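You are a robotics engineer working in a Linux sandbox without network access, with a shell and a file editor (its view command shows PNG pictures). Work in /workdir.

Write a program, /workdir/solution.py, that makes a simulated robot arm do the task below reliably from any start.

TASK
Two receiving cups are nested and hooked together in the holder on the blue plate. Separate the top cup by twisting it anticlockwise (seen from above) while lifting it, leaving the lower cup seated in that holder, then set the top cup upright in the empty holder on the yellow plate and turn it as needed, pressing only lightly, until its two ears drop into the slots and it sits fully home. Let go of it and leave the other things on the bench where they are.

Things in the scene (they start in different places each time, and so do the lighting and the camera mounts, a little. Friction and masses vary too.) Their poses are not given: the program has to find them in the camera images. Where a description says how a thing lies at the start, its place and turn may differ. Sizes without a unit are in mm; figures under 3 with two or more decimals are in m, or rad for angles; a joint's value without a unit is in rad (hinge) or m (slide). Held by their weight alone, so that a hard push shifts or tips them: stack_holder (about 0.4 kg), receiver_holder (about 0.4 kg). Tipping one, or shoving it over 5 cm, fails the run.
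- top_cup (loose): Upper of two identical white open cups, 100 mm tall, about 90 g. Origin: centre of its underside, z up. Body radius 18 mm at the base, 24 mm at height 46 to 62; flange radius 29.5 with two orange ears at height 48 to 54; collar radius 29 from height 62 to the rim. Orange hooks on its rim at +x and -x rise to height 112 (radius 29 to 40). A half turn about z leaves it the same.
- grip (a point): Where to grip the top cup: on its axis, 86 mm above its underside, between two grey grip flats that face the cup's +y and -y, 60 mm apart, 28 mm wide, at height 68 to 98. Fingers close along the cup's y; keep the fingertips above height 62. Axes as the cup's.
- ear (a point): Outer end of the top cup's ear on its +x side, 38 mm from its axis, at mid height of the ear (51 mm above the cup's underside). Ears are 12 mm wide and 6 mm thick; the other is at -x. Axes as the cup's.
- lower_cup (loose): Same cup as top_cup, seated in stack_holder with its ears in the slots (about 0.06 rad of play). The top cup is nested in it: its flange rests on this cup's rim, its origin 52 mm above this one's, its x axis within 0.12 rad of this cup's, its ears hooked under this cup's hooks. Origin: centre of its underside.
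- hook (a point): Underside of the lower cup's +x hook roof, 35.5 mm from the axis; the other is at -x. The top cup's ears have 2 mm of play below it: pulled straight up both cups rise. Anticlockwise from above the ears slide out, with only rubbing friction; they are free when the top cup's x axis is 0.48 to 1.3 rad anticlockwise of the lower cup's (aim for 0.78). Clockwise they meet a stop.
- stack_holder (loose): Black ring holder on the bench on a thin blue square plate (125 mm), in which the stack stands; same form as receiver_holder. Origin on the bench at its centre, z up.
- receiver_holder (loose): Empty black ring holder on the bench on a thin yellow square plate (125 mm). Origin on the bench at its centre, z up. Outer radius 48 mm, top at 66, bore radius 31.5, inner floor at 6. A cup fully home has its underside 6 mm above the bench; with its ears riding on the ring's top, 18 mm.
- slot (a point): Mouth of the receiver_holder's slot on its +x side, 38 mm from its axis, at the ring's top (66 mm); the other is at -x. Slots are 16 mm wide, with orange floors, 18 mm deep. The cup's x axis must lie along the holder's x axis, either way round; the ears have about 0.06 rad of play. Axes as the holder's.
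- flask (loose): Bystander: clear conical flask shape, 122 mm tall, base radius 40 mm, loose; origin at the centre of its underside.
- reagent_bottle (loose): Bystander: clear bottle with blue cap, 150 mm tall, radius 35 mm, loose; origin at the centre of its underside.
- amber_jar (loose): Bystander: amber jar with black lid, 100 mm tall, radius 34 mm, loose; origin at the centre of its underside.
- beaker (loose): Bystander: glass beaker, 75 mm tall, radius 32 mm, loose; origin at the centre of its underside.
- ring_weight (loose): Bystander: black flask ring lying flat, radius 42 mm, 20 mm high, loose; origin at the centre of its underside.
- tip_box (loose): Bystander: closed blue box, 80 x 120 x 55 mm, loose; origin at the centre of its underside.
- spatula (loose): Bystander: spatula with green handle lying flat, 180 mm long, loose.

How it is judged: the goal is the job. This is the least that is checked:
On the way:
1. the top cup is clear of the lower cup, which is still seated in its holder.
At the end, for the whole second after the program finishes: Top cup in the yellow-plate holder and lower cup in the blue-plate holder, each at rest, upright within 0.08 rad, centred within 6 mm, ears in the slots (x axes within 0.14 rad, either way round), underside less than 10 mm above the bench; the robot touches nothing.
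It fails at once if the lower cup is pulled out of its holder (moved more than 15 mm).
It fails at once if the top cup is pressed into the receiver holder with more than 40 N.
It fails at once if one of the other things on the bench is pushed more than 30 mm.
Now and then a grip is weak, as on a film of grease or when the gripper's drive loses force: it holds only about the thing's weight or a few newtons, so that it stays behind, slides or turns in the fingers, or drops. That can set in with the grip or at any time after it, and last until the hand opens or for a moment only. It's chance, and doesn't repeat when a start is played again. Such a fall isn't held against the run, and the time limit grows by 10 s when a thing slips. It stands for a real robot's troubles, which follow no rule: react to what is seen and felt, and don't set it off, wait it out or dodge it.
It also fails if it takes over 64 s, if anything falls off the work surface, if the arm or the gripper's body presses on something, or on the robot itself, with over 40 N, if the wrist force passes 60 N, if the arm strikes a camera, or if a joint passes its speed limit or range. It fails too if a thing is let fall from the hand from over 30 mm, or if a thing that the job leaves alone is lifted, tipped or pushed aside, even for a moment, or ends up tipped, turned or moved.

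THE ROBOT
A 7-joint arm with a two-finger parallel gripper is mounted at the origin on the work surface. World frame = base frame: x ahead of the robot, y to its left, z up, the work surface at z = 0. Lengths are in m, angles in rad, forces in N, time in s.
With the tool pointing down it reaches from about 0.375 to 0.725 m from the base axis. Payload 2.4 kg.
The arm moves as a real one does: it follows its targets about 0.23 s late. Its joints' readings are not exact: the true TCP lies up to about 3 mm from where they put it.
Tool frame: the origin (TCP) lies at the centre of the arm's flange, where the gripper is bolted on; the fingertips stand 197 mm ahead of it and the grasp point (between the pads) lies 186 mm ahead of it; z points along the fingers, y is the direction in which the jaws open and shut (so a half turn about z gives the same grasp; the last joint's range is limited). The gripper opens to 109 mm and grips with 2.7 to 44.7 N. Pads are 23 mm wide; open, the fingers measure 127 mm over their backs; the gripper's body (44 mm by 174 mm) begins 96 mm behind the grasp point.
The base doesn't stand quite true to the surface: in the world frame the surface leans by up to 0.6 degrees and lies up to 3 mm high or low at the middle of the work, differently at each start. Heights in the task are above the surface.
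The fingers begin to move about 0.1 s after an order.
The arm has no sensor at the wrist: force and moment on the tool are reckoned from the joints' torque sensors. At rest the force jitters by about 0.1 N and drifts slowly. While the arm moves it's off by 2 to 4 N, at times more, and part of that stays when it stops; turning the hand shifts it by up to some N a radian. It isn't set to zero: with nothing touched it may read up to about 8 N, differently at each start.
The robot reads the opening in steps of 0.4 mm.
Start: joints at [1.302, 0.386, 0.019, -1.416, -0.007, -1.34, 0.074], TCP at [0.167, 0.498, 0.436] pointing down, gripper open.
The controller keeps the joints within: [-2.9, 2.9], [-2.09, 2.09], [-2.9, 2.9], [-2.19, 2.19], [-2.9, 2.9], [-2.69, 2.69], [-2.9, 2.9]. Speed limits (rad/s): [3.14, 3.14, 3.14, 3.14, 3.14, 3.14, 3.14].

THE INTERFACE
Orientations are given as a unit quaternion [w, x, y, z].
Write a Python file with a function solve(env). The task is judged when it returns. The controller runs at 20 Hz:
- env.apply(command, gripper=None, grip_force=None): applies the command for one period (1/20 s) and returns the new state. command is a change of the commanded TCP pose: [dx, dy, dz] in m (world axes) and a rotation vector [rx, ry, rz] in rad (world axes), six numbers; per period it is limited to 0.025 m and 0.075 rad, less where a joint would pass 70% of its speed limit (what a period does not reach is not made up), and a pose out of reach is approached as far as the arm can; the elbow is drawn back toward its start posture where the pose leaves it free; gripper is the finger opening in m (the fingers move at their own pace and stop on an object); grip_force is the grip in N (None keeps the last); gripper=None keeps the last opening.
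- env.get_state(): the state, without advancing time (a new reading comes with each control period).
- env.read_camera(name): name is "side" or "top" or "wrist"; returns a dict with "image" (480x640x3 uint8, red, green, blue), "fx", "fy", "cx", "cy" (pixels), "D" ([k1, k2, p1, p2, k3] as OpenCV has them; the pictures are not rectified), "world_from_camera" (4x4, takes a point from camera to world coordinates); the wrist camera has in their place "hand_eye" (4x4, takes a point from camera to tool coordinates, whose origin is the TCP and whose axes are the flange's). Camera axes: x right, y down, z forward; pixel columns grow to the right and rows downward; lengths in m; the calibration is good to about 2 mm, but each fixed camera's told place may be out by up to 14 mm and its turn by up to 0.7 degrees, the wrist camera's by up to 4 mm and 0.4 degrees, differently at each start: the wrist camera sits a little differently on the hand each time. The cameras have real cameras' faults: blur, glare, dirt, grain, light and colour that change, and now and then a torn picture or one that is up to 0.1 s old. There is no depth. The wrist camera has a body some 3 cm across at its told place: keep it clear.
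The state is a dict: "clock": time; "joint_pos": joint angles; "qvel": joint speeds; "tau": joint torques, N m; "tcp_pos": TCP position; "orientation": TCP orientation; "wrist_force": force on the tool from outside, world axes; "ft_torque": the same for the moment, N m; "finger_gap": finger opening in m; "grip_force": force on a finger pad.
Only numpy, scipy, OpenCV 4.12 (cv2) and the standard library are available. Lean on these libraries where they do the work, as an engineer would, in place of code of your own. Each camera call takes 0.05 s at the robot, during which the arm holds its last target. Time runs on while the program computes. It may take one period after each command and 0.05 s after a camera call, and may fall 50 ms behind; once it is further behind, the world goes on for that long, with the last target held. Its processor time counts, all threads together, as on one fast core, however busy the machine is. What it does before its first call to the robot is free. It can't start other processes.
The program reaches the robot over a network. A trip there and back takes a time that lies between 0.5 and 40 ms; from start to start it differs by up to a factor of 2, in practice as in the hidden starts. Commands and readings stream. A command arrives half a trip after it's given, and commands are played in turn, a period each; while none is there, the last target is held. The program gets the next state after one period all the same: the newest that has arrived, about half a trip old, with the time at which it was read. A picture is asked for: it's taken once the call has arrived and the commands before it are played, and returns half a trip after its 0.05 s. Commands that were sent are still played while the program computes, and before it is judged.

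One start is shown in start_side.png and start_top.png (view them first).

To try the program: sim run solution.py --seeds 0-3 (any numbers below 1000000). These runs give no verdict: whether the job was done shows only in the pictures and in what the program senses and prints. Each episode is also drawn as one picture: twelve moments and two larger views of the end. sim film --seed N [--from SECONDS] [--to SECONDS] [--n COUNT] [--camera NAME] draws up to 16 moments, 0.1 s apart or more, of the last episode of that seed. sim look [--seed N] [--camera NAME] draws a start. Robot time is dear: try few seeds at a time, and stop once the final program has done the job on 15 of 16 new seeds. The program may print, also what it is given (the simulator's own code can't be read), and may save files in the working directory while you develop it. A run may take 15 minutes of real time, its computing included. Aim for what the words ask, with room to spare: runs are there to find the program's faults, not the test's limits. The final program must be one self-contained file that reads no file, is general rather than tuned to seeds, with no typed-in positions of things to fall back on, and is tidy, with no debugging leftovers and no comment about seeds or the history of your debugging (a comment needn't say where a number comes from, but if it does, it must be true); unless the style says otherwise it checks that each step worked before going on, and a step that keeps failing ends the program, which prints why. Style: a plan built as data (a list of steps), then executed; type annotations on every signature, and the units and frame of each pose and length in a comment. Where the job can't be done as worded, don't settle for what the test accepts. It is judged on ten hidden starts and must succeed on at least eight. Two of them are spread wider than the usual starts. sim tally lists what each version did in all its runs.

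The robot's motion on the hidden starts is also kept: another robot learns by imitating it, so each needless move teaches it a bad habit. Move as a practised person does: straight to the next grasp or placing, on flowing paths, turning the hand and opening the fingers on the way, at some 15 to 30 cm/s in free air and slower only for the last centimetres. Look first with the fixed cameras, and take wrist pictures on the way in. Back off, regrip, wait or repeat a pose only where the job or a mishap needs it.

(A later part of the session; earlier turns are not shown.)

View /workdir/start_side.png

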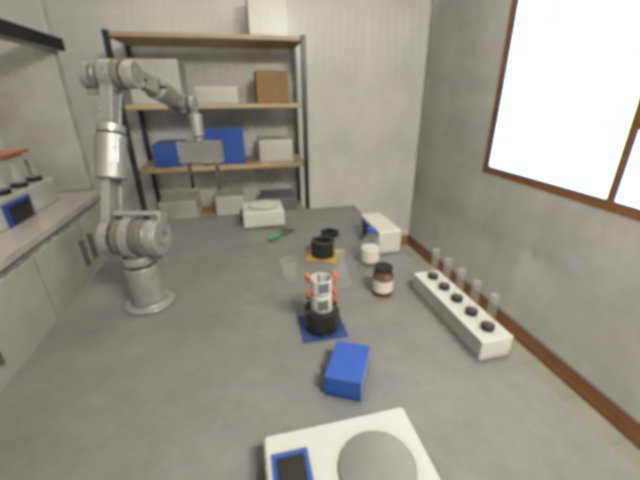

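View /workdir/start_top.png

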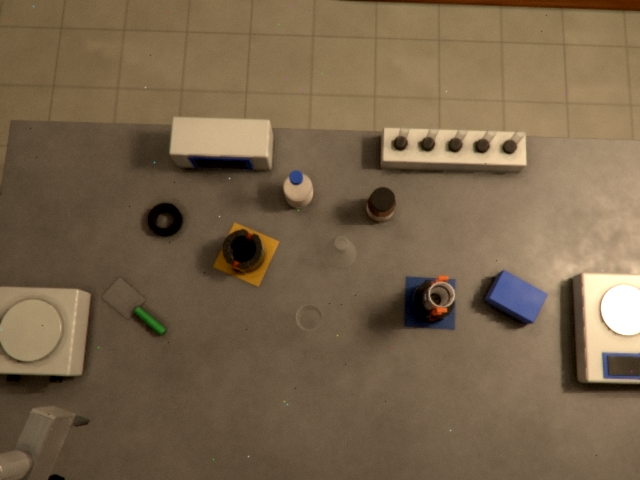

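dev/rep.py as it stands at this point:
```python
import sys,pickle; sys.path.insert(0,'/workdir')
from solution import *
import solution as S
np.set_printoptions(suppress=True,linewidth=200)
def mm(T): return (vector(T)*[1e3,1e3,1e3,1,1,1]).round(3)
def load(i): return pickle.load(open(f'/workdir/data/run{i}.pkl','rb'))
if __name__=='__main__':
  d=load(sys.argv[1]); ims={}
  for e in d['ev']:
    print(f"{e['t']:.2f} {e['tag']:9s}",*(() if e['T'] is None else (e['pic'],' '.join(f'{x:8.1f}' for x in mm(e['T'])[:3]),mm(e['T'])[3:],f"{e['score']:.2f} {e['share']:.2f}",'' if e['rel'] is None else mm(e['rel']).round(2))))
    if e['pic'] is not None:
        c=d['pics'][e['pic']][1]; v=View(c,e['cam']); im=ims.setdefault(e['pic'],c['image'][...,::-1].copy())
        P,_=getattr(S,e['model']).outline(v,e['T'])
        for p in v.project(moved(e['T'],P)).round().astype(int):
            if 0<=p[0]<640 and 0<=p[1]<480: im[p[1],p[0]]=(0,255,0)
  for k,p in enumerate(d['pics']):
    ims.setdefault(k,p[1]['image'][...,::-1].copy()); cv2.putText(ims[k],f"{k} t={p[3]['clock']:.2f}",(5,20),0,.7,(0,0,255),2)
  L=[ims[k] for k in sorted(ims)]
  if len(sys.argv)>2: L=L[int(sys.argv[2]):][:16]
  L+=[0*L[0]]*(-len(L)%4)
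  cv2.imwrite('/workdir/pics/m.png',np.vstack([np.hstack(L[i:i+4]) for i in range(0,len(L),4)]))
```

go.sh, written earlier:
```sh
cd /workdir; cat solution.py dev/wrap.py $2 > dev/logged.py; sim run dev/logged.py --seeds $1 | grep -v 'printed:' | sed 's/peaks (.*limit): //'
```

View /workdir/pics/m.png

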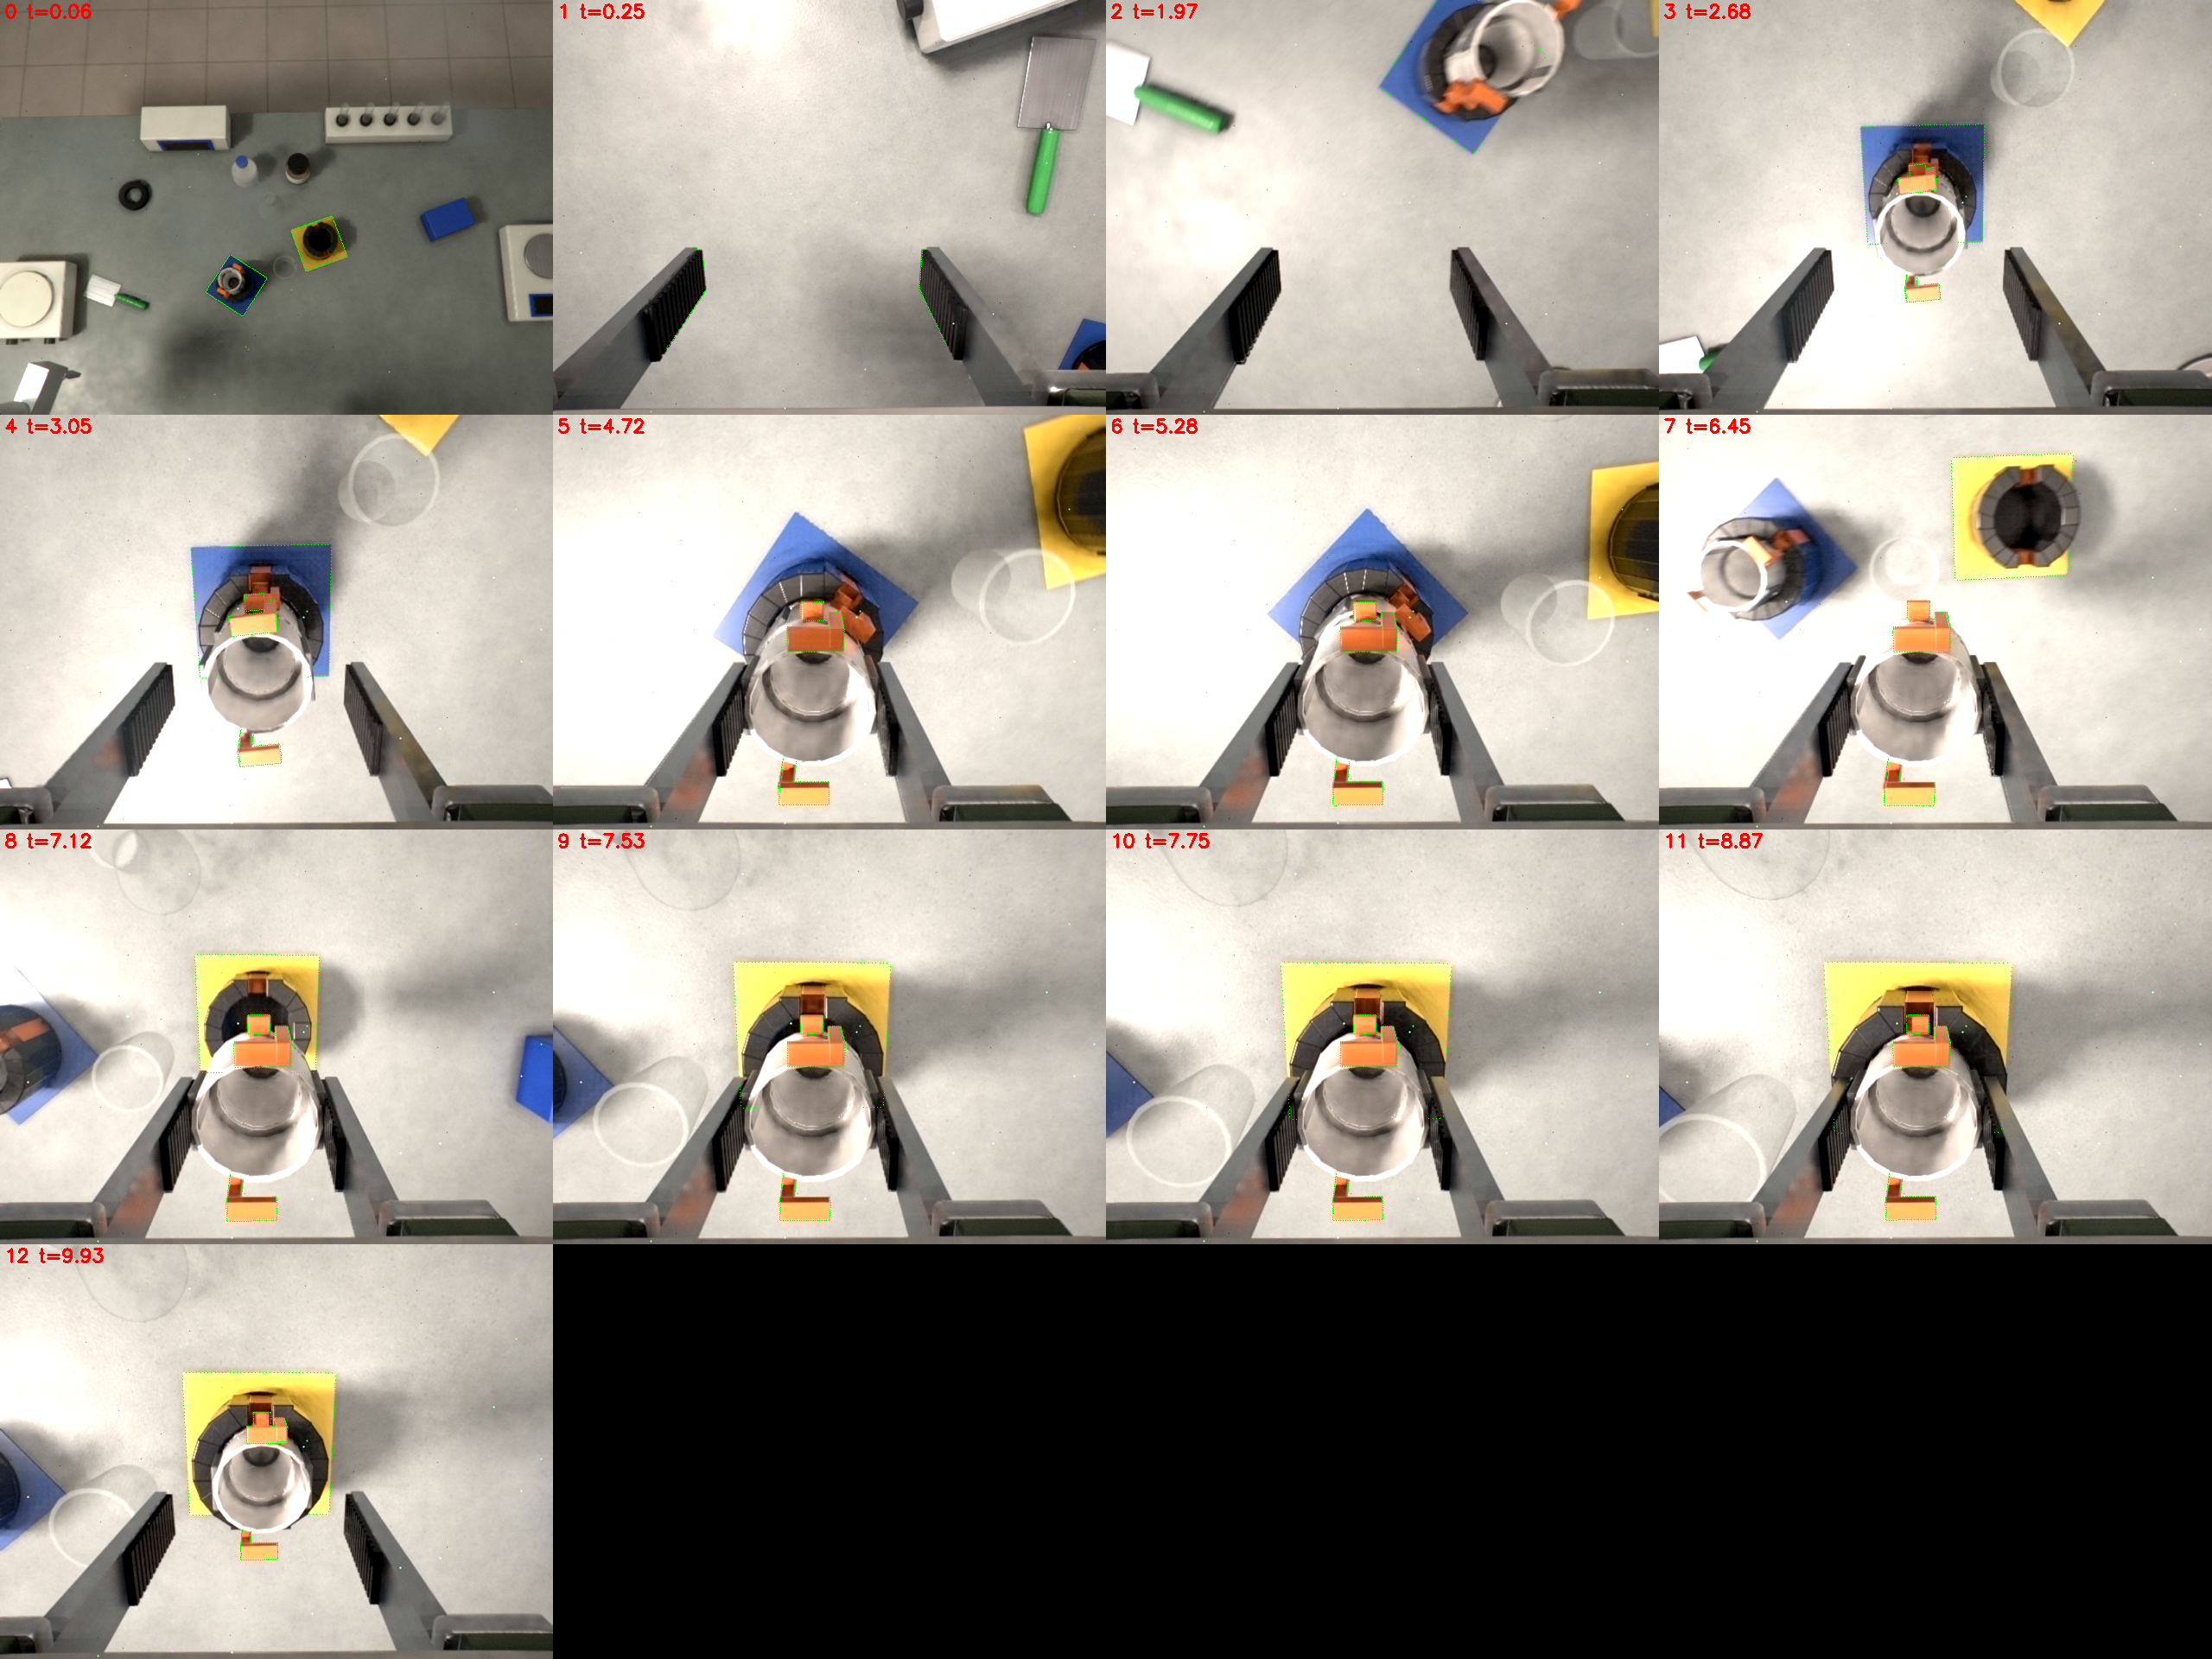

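```bash
cd /workdir; bash dev/go.sh 1-8; for i in 1 2 3 4 5 6 7 8; do echo == $i; python3 dev/rep.py $i | grep -v step; done
```

```text
seed 1: ran (12.82 s, 0.12 s of it while the program computed)
  {'wrist_N': 1.68, 'joint_speed': 0.5}
    run 4 t 11.5 final [-0.12 -0.57  4.01 -0.  ]
seed 2: ran (11.57 s, 0.2 s of it while the program computed)
  {'wrist_N': 7.85, 'joint_speed': 0.41}
    run 3 t 10.3 final [-11.93   2.1   -6.36   0.03]
seed 3: ran (12.45 s, 0.18 s of it while the program computed)
  {'wrist_N': 3.94, 'joint_speed': 0.54}
    run 2 t 11.1 final [-1.38 -1.75  4.71  0.01]
seed 4: ran (12.57 s, 0.23 s of it while the program computed)
  {'wrist_N': 1.64, 'joint_speed': 0.35}
    run 1 t 11.3 final [-0.72 -0.45  5.47  0.02]
seed 5: ran (12.65 s, 0.13 s of it while the program computed)
  {'wrist_N': 10.42, 'joint_speed': 0.44}
    run 5 t 11.3 final [ 0.24 -1.44  4.87 -0.01]
seed 6: ran (11.92 s, 0.12 s of it while the program computed)
  {'wrist_N': 12.63, 'joint_speed': 0.39}
    run 6 t 10.6 final [-1.44 -1.74  4.21  0.  ]
seed 7: ran (12.82 s, 0.13 s of it while the program computed)
  {'wrist_N': 24.66, 'joint_speed': 0.33}
    seat the ears ride on the ring
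    run 8 t 11.5 final None
seed 8: ran (12.33 s, 0.13 s of it while the program computed)
  {'wrist_N': 18.41, 'joint_speed': 0.37}
    run 7 t 11.0 final [-0.12 -0.78  5.3  -0.01]
seed 1 drawn, picture: /workdir/pics/film_22_1.png
seed 2 drawn, picture: /workdir/pics/film_22_2.png
seed 3 drawn, picture: /workdir/pics/film_22_3.png
seed 4 drawn, picture: /workdir/pics/film_22_4.png
seed 5 drawn, picture: /workdir/pics/film_22_5.png
seed 6 drawn, picture: /workdir/pics/film_22_6.png
seed 7 drawn, picture: /workdir/pics/film_22_7.png
seed 8 drawn, picture: /workdir/pics/film_22_8.png
8 run
== 1
0.00 top       0    575.2    280.2     -0.0 [2.625 0.    0.   ] 0.00 0.00 
0.00 top       0    494.0   -247.0     -0.0 [ 2.681 -0.    -0.   ] 0.00 0.00 
0.00 pads      1      0.7     -0.5      2.4 [-0. -0.  0.] 0.00 0.88 
2.23 holder    2    591.8    279.1      2.9 [ 2.616  0.    -0.   ] 0.64 0.57 
2.94 holder    3    586.0    282.0      0.9 [ 2.641 -0.     0.   ] 0.70 0.89 
2.94 standing  3    585.6    281.2     59.4 [-0.41  -0.     0.001] 0.83 0.62 
3.31 holder    4    584.3    281.4      0.3 [ 2.647 -0.     0.   ] 0.74 0.90 
3.31 standing  4    584.5    280.6     59.7 [-0.403 -0.    -0.   ] 0.75 0.60 
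4.97 held      5    585.0    280.2     61.0 [ 0.112 -0.011  0.005] 0.00 0.61 [ -0.82   1.25 -85.48  -0.01  -0.01   0.01]
5.53 held      6    582.8    279.7     75.7 [ 0.268 -0.001  0.006] 0.00 0.56 [ -1.95   1.39 -86.3   -0.01  -0.     0.01]
7.70 holder    7    511.2   -256.6     10.0 [-0.464 -0.     0.   ] 0.84 0.69 
7.70 held      7    450.5   -134.6    171.9 [-0.319 -0.013  0.001] 0.00 0.74 [ -0.55   1.37 -85.42  -0.01  -0.01   0.01]
8.36 holder    8    508.6   -251.5      2.5 [-0.456  0.     0.   ] 0.75 0.85 
8.36 held      8    513.3   -256.0    141.8 [-0.472 -0.014 -0.004] 0.00 0.64 [ -0.07   1.3  -85.15  -0.01  -0.02   0.01]
8.78 holder    9    507.9   -251.4      1.1 [-0.453  0.    -0.   ] 0.72 0.75 
8.78 held      9    512.6   -256.6     58.3 [-0.469 -0.007 -0.004] 0.00 0.67 [ -0.13   1.2  -85.21  -0.01  -0.02   0.01]
9.03 holder    10    508.1   -251.8      3.2 [-0.455  0.    -0.   ] 0.72 0.76 
9.03 held      10    509.5   -253.2     33.2 [-0.463 -0.004 -0.003] 0.00 0.70 [ -0.22   1.34 -85.32  -0.01  -0.02   0.01]
10.20 holder    11    508.1   -252.0      3.2 [-0.456  0.    -0.   ] 0.79 0.81 
10.20 held      11    507.8   -252.2      9.6 [-0.46   0.    -0.005] 0.00 0.67 [ -0.26   1.15 -85.21  -0.01  -0.02   0.01]
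10.20 seated    None     -0.2     -0.4      6.4 [-0.004  0.    -0.005] 0.00 0.00 
11.27 holder    12    507.8   -251.4      3.9 [-0.453 -0.     0.   ] 0.90 0.98 
11.27 standing  12    507.0   -251.5      9.3 [-0.432 -0.001  0.001] 0.75 0.81 
11.27 final     None     -0.7     -0.5      5.5 [0.021 0.    0.   ] 0.00 0.00 
== 2
0.00 top       0    431.3   -131.4      0.0 [ 0.099 -0.    -0.   ] 0.00 0.00 
0.00 top       0    495.4    142.7     -0.0 [2.662 0.    0.   ] 0.00 0.00 
0.00 pads      1      0.0     -0.6     -1.9 [-0. -0.  0.] 0.00 0.97 
2.96 holder    2    432.0   -121.4     -6.0 [ 0.09 -0.    0.  ] 0.81 0.86 
3.67 holder    3    432.2   -119.6     -5.0 [ 0.097 -0.     0.   ] 0.72 0.92 
3.67 standing  3    430.4   -120.8     53.8 [ 0.107 -0.     0.001] 0.78 0.64 
4.03 holder    4    432.1   -119.9     -5.2 [ 0.098 -0.     0.   ] 0.72 0.86 
4.03 standing  4    430.0   -120.9     53.5 [0.11  0.    0.001] 0.77 0.61 
5.68 held      5    429.2   -120.1     53.2 [ 0.694 -0.001  0.005] 0.00 0.69 [ -0.44   0.99 -87.49  -0.01   0.     0.01]
6.24 held      6    426.5   -119.5     67.8 [0.866 0.008 0.012] 0.00 0.83 [ -1.5    1.31 -88.01  -0.01   0.01   0.01]
7.60 holder    7    498.5    155.7      0.5 [-0.484 -0.     0.   ] 0.87 0.87 
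7.60 held      7    421.4     66.7    165.4 [0.012 0.001 0.001] 0.00 0.66 [ -1.3    1.05 -87.52  -0.01   0.01   0.01]
8.26 holder    8    496.8    155.1     -3.4 [-0.476  0.    -0.   ] 0.79 0.88 
8.26 held      8    497.5    154.3    137.9 [-0.46  -0.025  0.003] 0.00 0.68 [  0.31   1.24 -86.87  -0.    -0.01   0.01]
8.67 holder    9    496.3    154.2     -3.1 [-0.476  0.    -0.   ] 0.71 0.77 
8.67 held      9    500.0    156.9     56.3 [-0.475 -0.026  0.001] 0.00 0.73 [  1.35   1.27 -86.94  -0.01  -0.02   0.01]
8.93 holder    10    496.3    154.0     -2.7 [-0.477  0.     0.   ] 0.72 0.74 
8.93 held      10    498.4    153.4     29.6 [-0.477 -0.018 -0.002] 0.00 0.75 [  1.5    1.3  -87.28  -0.01  -0.02   0.01]
10.08 holder    11    496.4    153.9     -2.7 [-0.477  0.     0.   ] 0.82 0.86 
10.08 held      11    496.4    154.3      3.7 [-0.473 -0.005 -0.003] 0.00 0.72 [  1.64   1.41 -87.36  -0.01  -0.02   0.01]
10.08 seated    None     -0.2      0.3      6.4 [ 0.005 -0.005 -0.003] 0.00 0.00 
11.14 holder    12    496.4    154.4     -2.3 [-0.476 -0.     0.   ] 0.89 0.98 
11.14 standing  12    494.3    153.5      2.4 [-0.462 -0.001  0.003] 0.90 0.73 
11.14 final     None     -1.4     -1.7      4.7 [0.015 0.    0.   ] 0.00 0.00 
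== 3
0.00 top       0    594.5    159.8      0.0 [ 2.654  0.    -0.   ] 0.00 0.00 
0.00 top       0    573.0   -114.3      0.0 [ 2.516  0.    -0.   ] 0.00 0.00 
0.00 pads      1     -2.8     -0.2      0.0 [ 0. -0. -0.] 0.00 0.92 
2.43 holder    2    604.4    133.3     -0.5 [ 2.557 -0.    -0.   ] 0.37 0.62 
3.15 holder    3    594.9    148.0     -1.7 [ 2.642 -0.     0.   ] 0.26 0.44 
3.15 standing  3    591.1    145.9     53.9 [-0.459  0.    -0.   ] 0.32 0.34 
3.51 holder    4    580.9    155.1     -0.7 [ 2.647 -0.     0.   ] 0.56 0.93 
3.51 standing  4    580.7    153.7     60.1 [-0.406  0.     0.002] 0.78 0.57 
5.17 held      5    575.7    151.9     61.3 [ 0.179 -0.021  0.001] 0.50 0.69 [ -5.07   0.11 -85.19   0.05  -0.02   0.  ]
5.72 held      6    572.9    150.3     74.8 [ 0.336 -0.006  0.013] 0.00 0.79 [ -6.2    1.13 -85.62   0.05  -0.01   0.02]
6.98 holder    7    560.4   -123.5     -1.9 [-0.646 -0.    -0.   ] 0.59 0.60 
6.98 held      7    398.3    -34.5    168.2 [-0.257  0.018  0.011] 0.00 0.70 [ -8.96   1.84 -86.64   0.05   0.01   0.02]
7.64 holder    8    560.0   -118.4     -1.3 [-0.626  0.    -0.   ] 0.79 0.89 
7.64 held      8    553.9   -125.8    141.0 [-0.627  0.022  0.001] 0.00 0.68 [-11.23   1.59 -85.61   0.05   0.03   0.03]
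8.06 holder    9    559.4   -118.2     -2.9 [-0.626  0.     0.   ] 0.71 0.76 
8.06 held      9    560.1   -123.1     58.8 [-0.638  0.01  -0.   ] 0.00 0.71 [-11.42   1.73 -85.7    0.05   0.03   0.03]
8.28 holder    10    559.4   -118.2     -1.7 [-0.626  0.     0.   ] 0.71 0.79 
8.28 held      10    558.9   -120.0     34.8 [-0.632  0.004  0.   ] 0.00 0.74 [-11.78   2.04 -86.81   0.05   0.03   0.03]
9.19 holder    11    561.8   -119.7     -1.5 [-0.656  0.     0.   ] 0.72 0.82 
9.19 held      11    562.9   -123.0      7.7 [-0.65  -0.085 -0.024] 0.00 0.70 [ -6.87   0.9  -89.4    0.02  -0.06   0.01]
9.19 seated    None      2.8     -1.9      9.2 [ 0.006 -0.085 -0.024] 0.00 0.00 
10.26 holder    12    563.0   -120.5     -0.4 [-0.676 -0.     0.   ] 0.79 0.98 
10.26 standing  12    555.0   -111.4     -6.7 [-0.646 -0.001 -0.002] 0.58 0.56 
10.26 final     None    -11.9      2.1     -6.4 [0.03 0.   0.  ] 0.00 0.00 
== 4
0.00 top       0    419.9   -115.6      0.0 [ 0.543 -0.    -0.   ] 0.00 0.00 
0.00 top       0    414.7    351.9      0.0 [ 3.013 -0.    -0.   ] 0.00 0.00 
0.00 pads      1     -1.7     -3.4     -1.0 [-0. -0.  0.] 0.00 0.97 
2.80 holder    2    432.7   -139.7     -2.2 [ 0.533 -0.     0.   ] 0.66 0.65 
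3.52 holder    3    432.2   -138.1     -0.7 [0.535 0.    0.   ] 0.84 0.93 
3.52 standing  3    431.9   -138.3     57.9 [ 0.516 -0.001  0.   ] 0.80 0.65 
3.88 holder    4    432.1   -138.2     -0.8 [ 0.537  0.    -0.   ] 0.81 0.86 
3.88 standing  4    431.7   -138.0     58.6 [ 0.526 -0.001  0.001] 0.89 0.68 
5.55 held      5    431.2   -138.1     59.4 [ 1.134 -0.001 -0.001] 0.00 0.59 [ -1.47   0.65 -85.73  -0.    -0.     0.  ]
6.11 held      6    429.8   -139.0     72.1 [1.314 0.009 0.003] 0.00 0.68 [ -2.72   0.53 -86.47   0.     0.01   0.  ]
7.97 holder    7    429.3    333.5      7.2 [-0.13 -0.   -0.  ] 0.93 0.91 
7.97 held      7    402.1    208.8    171.6 [ 0.243 -0.    -0.006] 0.00 0.57 [ -1.15  -0.24 -83.38   0.01   0.01  -0.  ]
8.64 holder    8    430.1    337.2    -10.0 [-0.135  0.     0.   ] 0.87 0.90 
8.64 held      8    430.6    333.0    141.2 [-0.121 -0.024 -0.   ] 0.00 0.62 [ -0.08  -0.35 -84.89   0.01  -0.01  -0.  ]
9.06 holder    9    427.4    331.4      0.3 [-0.123  0.    -0.   ] 0.76 0.83 
9.06 held      9    430.4    337.6     58.2 [-0.136 -0.012 -0.006] 0.00 0.57 [  0.12  -0.48 -83.87   0.    -0.01  -0.01]
9.28 holder    10    427.5    331.1      0.9 [-0.125  0.     0.   ] 0.84 0.90 
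9.28 held      10    428.9    339.0     32.3 [-0.139  0.002 -0.002] 0.00 0.67 [ -1.12  -0.34 -85.77   0.    -0.01  -0.  ]
10.44 holder    11    427.7    331.1      0.9 [-0.124  0.    -0.   ] 0.84 0.89 
10.44 held      11    427.9    330.4      8.1 [-0.127 -0.006 -0.004] 0.00 0.62 [ -0.11  -0.47 -85.2    0.    -0.02  -0.  ]
10.44 seated    None      0.3     -0.6      7.2 [-0.003 -0.006 -0.004] 0.00 0.00 
11.51 holder    12    427.5    331.6      1.6 [-0.126  0.     0.   ] 0.95 1.00 
11.51 standing  12    427.3    331.0      5.6 [-0.129 -0.     0.   ] 0.87 0.77 
11.51 final     None     -0.1     -0.6      4.0 [-0.003  0.     0.   ] 0.00 0.00 
== 5
0.00 top       0    441.8   -104.5     -0.0 [ 2.876 -0.    -0.   ] 0.00 0.00 
0.00 top       0    617.0    271.3     -0.0 [ 2.491 -0.     0.   ] 0.00 0.00 
0.00 pads      1      2.6      0.2      1.8 [ 0.  0. -0.] 0.00 0.97 
2.81 holder    2    445.9   -108.4      0.8 [2.87 0.   0.  ] 0.64 0.77 
3.52 holder    3    448.0   -107.5     -6.0 [ 2.877 -0.     0.   ] 0.81 0.92 
3.52 standing  3    446.6   -108.7     52.9 [-0.248 -0.     0.001] 0.78 0.66 
3.88 holder    4    446.6   -106.1     -2.4 [ 2.879 -0.    -0.   ] 0.70 0.91 
3.88 standing  4    445.9   -108.0     57.8 [-0.245 -0.    -0.   ] 0.79 0.61 
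5.54 held      5    444.6   -107.5     58.7 [ 0.355 -0.002  0.012] 0.00 0.59 [ -1.34   1.47 -86.25   0.    -0.     0.02]
6.11 held      6    442.3   -106.9     72.3 [ 0.517 -0.     0.022] 0.00 0.78 [ -1.89   2.34 -88.41   0.    -0.     0.02]
7.83 holder    7    624.5    275.4      6.6 [-0.649 -0.    -0.   ] 0.92 0.85 
7.83 held      7    530.5    179.5    171.2 [-0.351  0.003 -0.005] 0.00 0.69 [ -0.6    1.21 -84.81   0.01   0.     0.02]
8.49 holder    8    619.0    274.1     -0.3 [-0.638  0.    -0.   ] 0.81 0.84 
8.49 held      8    623.8    270.5    139.2 [-0.649 -0.006 -0.004] 0.00 0.72 [ -0.15   0.82 -84.53   0.01  -0.     0.01]
8.91 holder    9    618.3    273.1     -0.1 [-0.637  0.    -0.   ] 0.74 0.75 
8.91 held      9    623.2    274.8     55.4 [-0.651 -0.003  0.   ] 0.00 0.68 [ -0.38   1.06 -84.74   0.     0.     0.02]
9.12 holder    10    618.5    273.0      1.4 [-0.638  0.    -0.   ] 0.76 0.79 
9.12 held      10    619.9    274.5     32.4 [-0.644 -0.001  0.002] 0.00 0.75 [ -0.53   1.12 -85.3    0.     0.     0.02]
10.28 holder    11    618.7    273.0      1.9 [-0.639  0.    -0.   ] 0.81 0.83 
10.28 held      11    618.5    272.5      9.5 [-0.636  0.006  0.001] 0.00 0.76 [ -1.22   1.63 -85.36   0.     0.01   0.02]
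10.28 seated    None      0.1     -0.5      7.6 [0.003 0.006 0.001] 0.00 0.00 
11.34 holder    12    618.6    273.2      2.5 [-0.639  0.     0.   ] 0.95 0.99 
11.34 standing  12    617.9    272.0      7.4 [-0.654 -0.001  0.003] 0.90 0.81 
11.34 final     None      0.2     -1.4      4.9 [-0.014  0.     0.   ] 0.00 0.00 
== 6
0.00 top       0    596.9    296.3     -0.0 [ 2.999 -0.     0.   ] 0.00 0.00 
0.00 top       0    517.2   -114.4      0.0 [2.91 0.   0.  ] 0.00 0.00 
0.00 pads      1      0.0      0.5     -3.6 [-0. -0.  0.] 0.00 0.95 
2.11 holder    2    608.7    300.4      2.1 [ 2.972 -0.    -0.   ] 0.45 0.41 
2.83 holder    3    603.1    302.4      2.6 [ 2.993 -0.     0.   ] 0.52 0.91 
2.83 standing  3    605.0    300.8     63.6 [-0.171 -0.001  0.001] 0.57 0.64 
3.19 holder    4    602.6    301.9      2.4 [ 2.994 -0.     0.   ] 0.59 0.91 
3.19 standing  4    603.7    300.2     61.7 [-0.186  0.001  0.001] 0.59 0.63 
4.86 held      5    604.7    299.4     63.6 [ 0.442 -0.018  0.002] 0.57 0.51 [  0.55   0.68 -83.65  -0.    -0.02   0.01]
5.42 held      6    601.4    298.3     76.1 [ 0.63  -0.003  0.011] 0.00 0.56 [ -1.58   1.3  -85.35   0.    -0.01   0.02]
7.14 holder    7    521.4   -111.0      6.2 [-0.252 -0.     0.   ] 0.84 0.80 
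7.14 held      7    439.5     17.6    171.0 [-0.009  0.     0.004] 0.00 0.63 [ -1.73   1.56 -84.73  -0.    -0.01   0.02]
7.81 holder    8    520.5   -108.0      1.1 [-0.239  0.     0.   ] 0.79 0.84 
7.81 held      8    523.8   -110.5    142.7 [-0.246 -0.011  0.002] 0.00 0.66 [ -0.65   1.74 -84.08  -0.    -0.01   0.02]
8.22 holder    9    520.3   -108.5      2.9 [-0.238  0.    -0.   ] 0.69 0.78 
8.22 held      9    523.7   -111.1     63.1 [-0.247 -0.001  0.005] 0.00 0.63 [ -0.78   1.99 -82.73   0.    -0.01   0.02]
8.43 holder    10    520.1   -108.6      2.0 [-0.235  0.    -0.   ] 0.75 0.77 
8.43 held      10    521.4   -108.2     38.3 [-0.242  0.     0.005] 0.00 0.71 [ -0.85   2.28 -83.67   0.    -0.01   0.03]
9.54 holder    11    520.0   -108.7      2.1 [-0.238  0.    -0.   ] 0.81 0.87 
9.54 held      11    519.0   -109.9      8.7 [-0.237  0.007 -0.008] 0.00 0.65 [ -1.08   1.91 -83.63   0.    -0.     0.02]
9.54 seated    None     -0.7     -1.4      6.6 [ 0.001  0.007 -0.008] 0.00 0.00 
10.61 holder    12    520.2   -108.4      2.6 [-0.237  0.     0.   ] 0.88 0.98 
10.61 standing  12    518.4   -109.8      6.8 [-0.233 -0.001  0.001] 0.71 0.65 
10.61 final     None     -1.4     -1.7      4.2 [0.004 0.    0.   ] 0.00 0.00 
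== 7
0.00 top       0    525.4    290.7      0.0 [ 0.341 -0.     0.   ] 0.00 0.00 
0.00 top       0    597.4   -321.2      0.0 [2.959 0.    0.   ] 0.00 0.00 
0.00 pads      1     -0.8     -2.2     -1.3 [ 0. -0. -0.] 0.00 0.88 
1.91 holder    2    528.8    295.1     -2.8 [ 0.327 -0.    -0.   ] 0.47 0.62 
2.62 holder    3    524.2    297.8     -1.0 [ 0.342  0.    -0.   ] 0.55 0.83 
2.62 standing  3    523.3    297.1     57.5 [ 0.339 -0.     0.001] 0.82 0.67 
2.98 holder    4    523.3    297.4     -1.3 [ 0.344  0.    -0.   ] 0.61 0.89 
2.98 standing  4    522.2    297.1     55.8 [ 0.334 -0.     0.001] 0.74 0.57 
4.63 held      5    523.9    296.0     56.8 [ 0.939 -0.009  0.001] 0.00 0.57 [ -0.21   0.44 -84.92   0.    -0.01   0.  ]
5.19 held      6    521.8    293.6     70.1 [1.12  0.003 0.006] 0.00 0.65 [ -1.42   0.67 -85.59   0.01  -0.     0.01]
7.65 holder    7    599.6   -316.9      5.3 [-0.194 -0.     0.   ] 0.90 0.85 
7.65 held      7    514.0   -218.5    172.4 [ 0.045  0.002 -0.003] 0.00 0.66 [ -0.22   0.62 -83.11   0.01   0.     0.01]
8.31 holder    8    598.0   -313.9     -0.2 [-0.184  0.    -0.   ] 0.79 0.86 
8.31 held      8    600.0   -318.2    142.3 [-0.198 -0.006 -0.002] 0.00 0.59 [  0.1    0.72 -82.36   0.     0.     0.01]
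8.72 holder    9    597.3   -313.5     -1.7 [-0.183  0.    -0.   ] 0.74 0.78 
8.72 held      9    599.8   -318.8     57.5 [-0.202 -0.004 -0.003] 0.00 0.65 [ -0.28   0.64 -82.83   0.     0.     0.01]
8.94 holder    10    597.6   -313.1     -5.4 [-0.179  0.    -0.   ] 0.78 0.80 
8.94 held      10    597.5   -315.8     33.5 [-0.195 -0.001 -0.003] 0.00 0.66 [ -0.47   0.7  -83.52   0.     0.     0.01]
9.96 holder    11    597.7   -313.9      0.2 [-0.182  0.    -0.   ] 0.74 0.86 
9.96 held      11    598.3   -314.6      6.5 [-0.185 -0.008 -0.002] 0.00 0.71 [  0.01   1.12 -83.51   0.    -0.     0.01]
9.96 seated    None      0.8     -0.6      6.3 [-0.003 -0.008 -0.002] 0.00 0.00 
11.03 holder    12    597.5   -313.6      1.0 [-0.183 -0.     0.   ] 0.86 1.00 
11.03 standing  12    597.3   -314.3      6.3 [-0.19  -0.001  0.   ] 0.73 0.78 
11.03 final     None     -0.1     -0.8      5.3 [-0.007  0.     0.   ] 0.00 0.00 
== 8
0.00 top       0    479.2   -211.7     -0.0 [ 2.816  0.    -0.   ] 0.00 0.00 
0.00 top       0    616.5    210.6     -0.0 [ 0.453  0.    -0.   ] 0.00 0.00 
0.00 pads      1     -0.4     -1.6     -1.3 [-0. -0.  0.] 0.00 0.97 
3.27 holder    2    477.5   -215.1      1.6 [2.799 0.    0.   ] 0.62 0.83 
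3.98 holder    3    477.1   -210.5     -1.5 [ 2.814 -0.    -0.   ] 0.80 0.94 
3.98 standing  3    476.7   -211.8     58.0 [-0.232 -0.     0.001] 0.86 0.63 
4.34 holder    4    477.0   -210.4     -1.8 [ 2.819 -0.    -0.   ] 0.75 0.91 
4.34 standing  4    476.7   -212.0     58.1 [-0.225  0.    -0.   ] 0.85 0.68 
6.01 held      5    475.4   -211.3     58.3 [0.296 0.004 0.015] 0.00 0.67 [ -0.22   2.   -85.89  -0.02   0.     0.02]
6.58 held      6    472.9   -211.1     73.4 [0.443 0.015 0.021] 0.00 0.72 [ -1.45   2.32 -86.6   -0.01   0.01   0.02]
8.38 holder    7    627.4    220.5      3.3 [ 0.457 -0.     0.   ] 0.71 0.64 
8.38 held      7    497.5    132.6    170.4 [0.457 0.009 0.003] 0.00 0.76 [ -1.3    2.3  -84.84  -0.01   0.01   0.02]
9.05 holder    8    617.3    211.1      0.4 [ 0.454 -0.    -0.   ] 0.81 0.82 
9.05 held      8    624.0    218.3    139.2 [ 0.463 -0.013 -0.007] 0.00 0.71 [  0.29   1.7  -84.07  -0.01   0.     0.02]
9.47 holder    9    615.7    209.8      1.8 [0.453 0.    0.   ] 0.70 0.75 
9.47 held      9    626.1    218.0     65.2 [ 0.477 -0.083  0.01 ] 0.88 0.63 [  2.83   3.26 -80.8    0.    -0.07   0.04]
9.68 holder    10    630.3    215.0      3.2 [ 0.447  0.    -0.   ] 0.35 0.77 
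9.68 held      10    630.8    212.0     46.0 [ 0.488 -0.136  0.011] 0.32 0.19 [ 10.38   0.8  -77.19   0.02  -0.13   0.04]
10.53 holder    11    619.6    208.1      3.7 [0.499 0.    0.   ] 0.20 0.39 
10.53 held      11    625.6    213.7     26.4 [ 0.519 -0.131 -0.004] 0.28 0.39 [  9.07   4.3  -71.51   0.06  -0.2    0.04]
10.53 seated    None      1.1      1.0     13.9 [-0.044 -0.008 -0.006] 0.00 0.00
```

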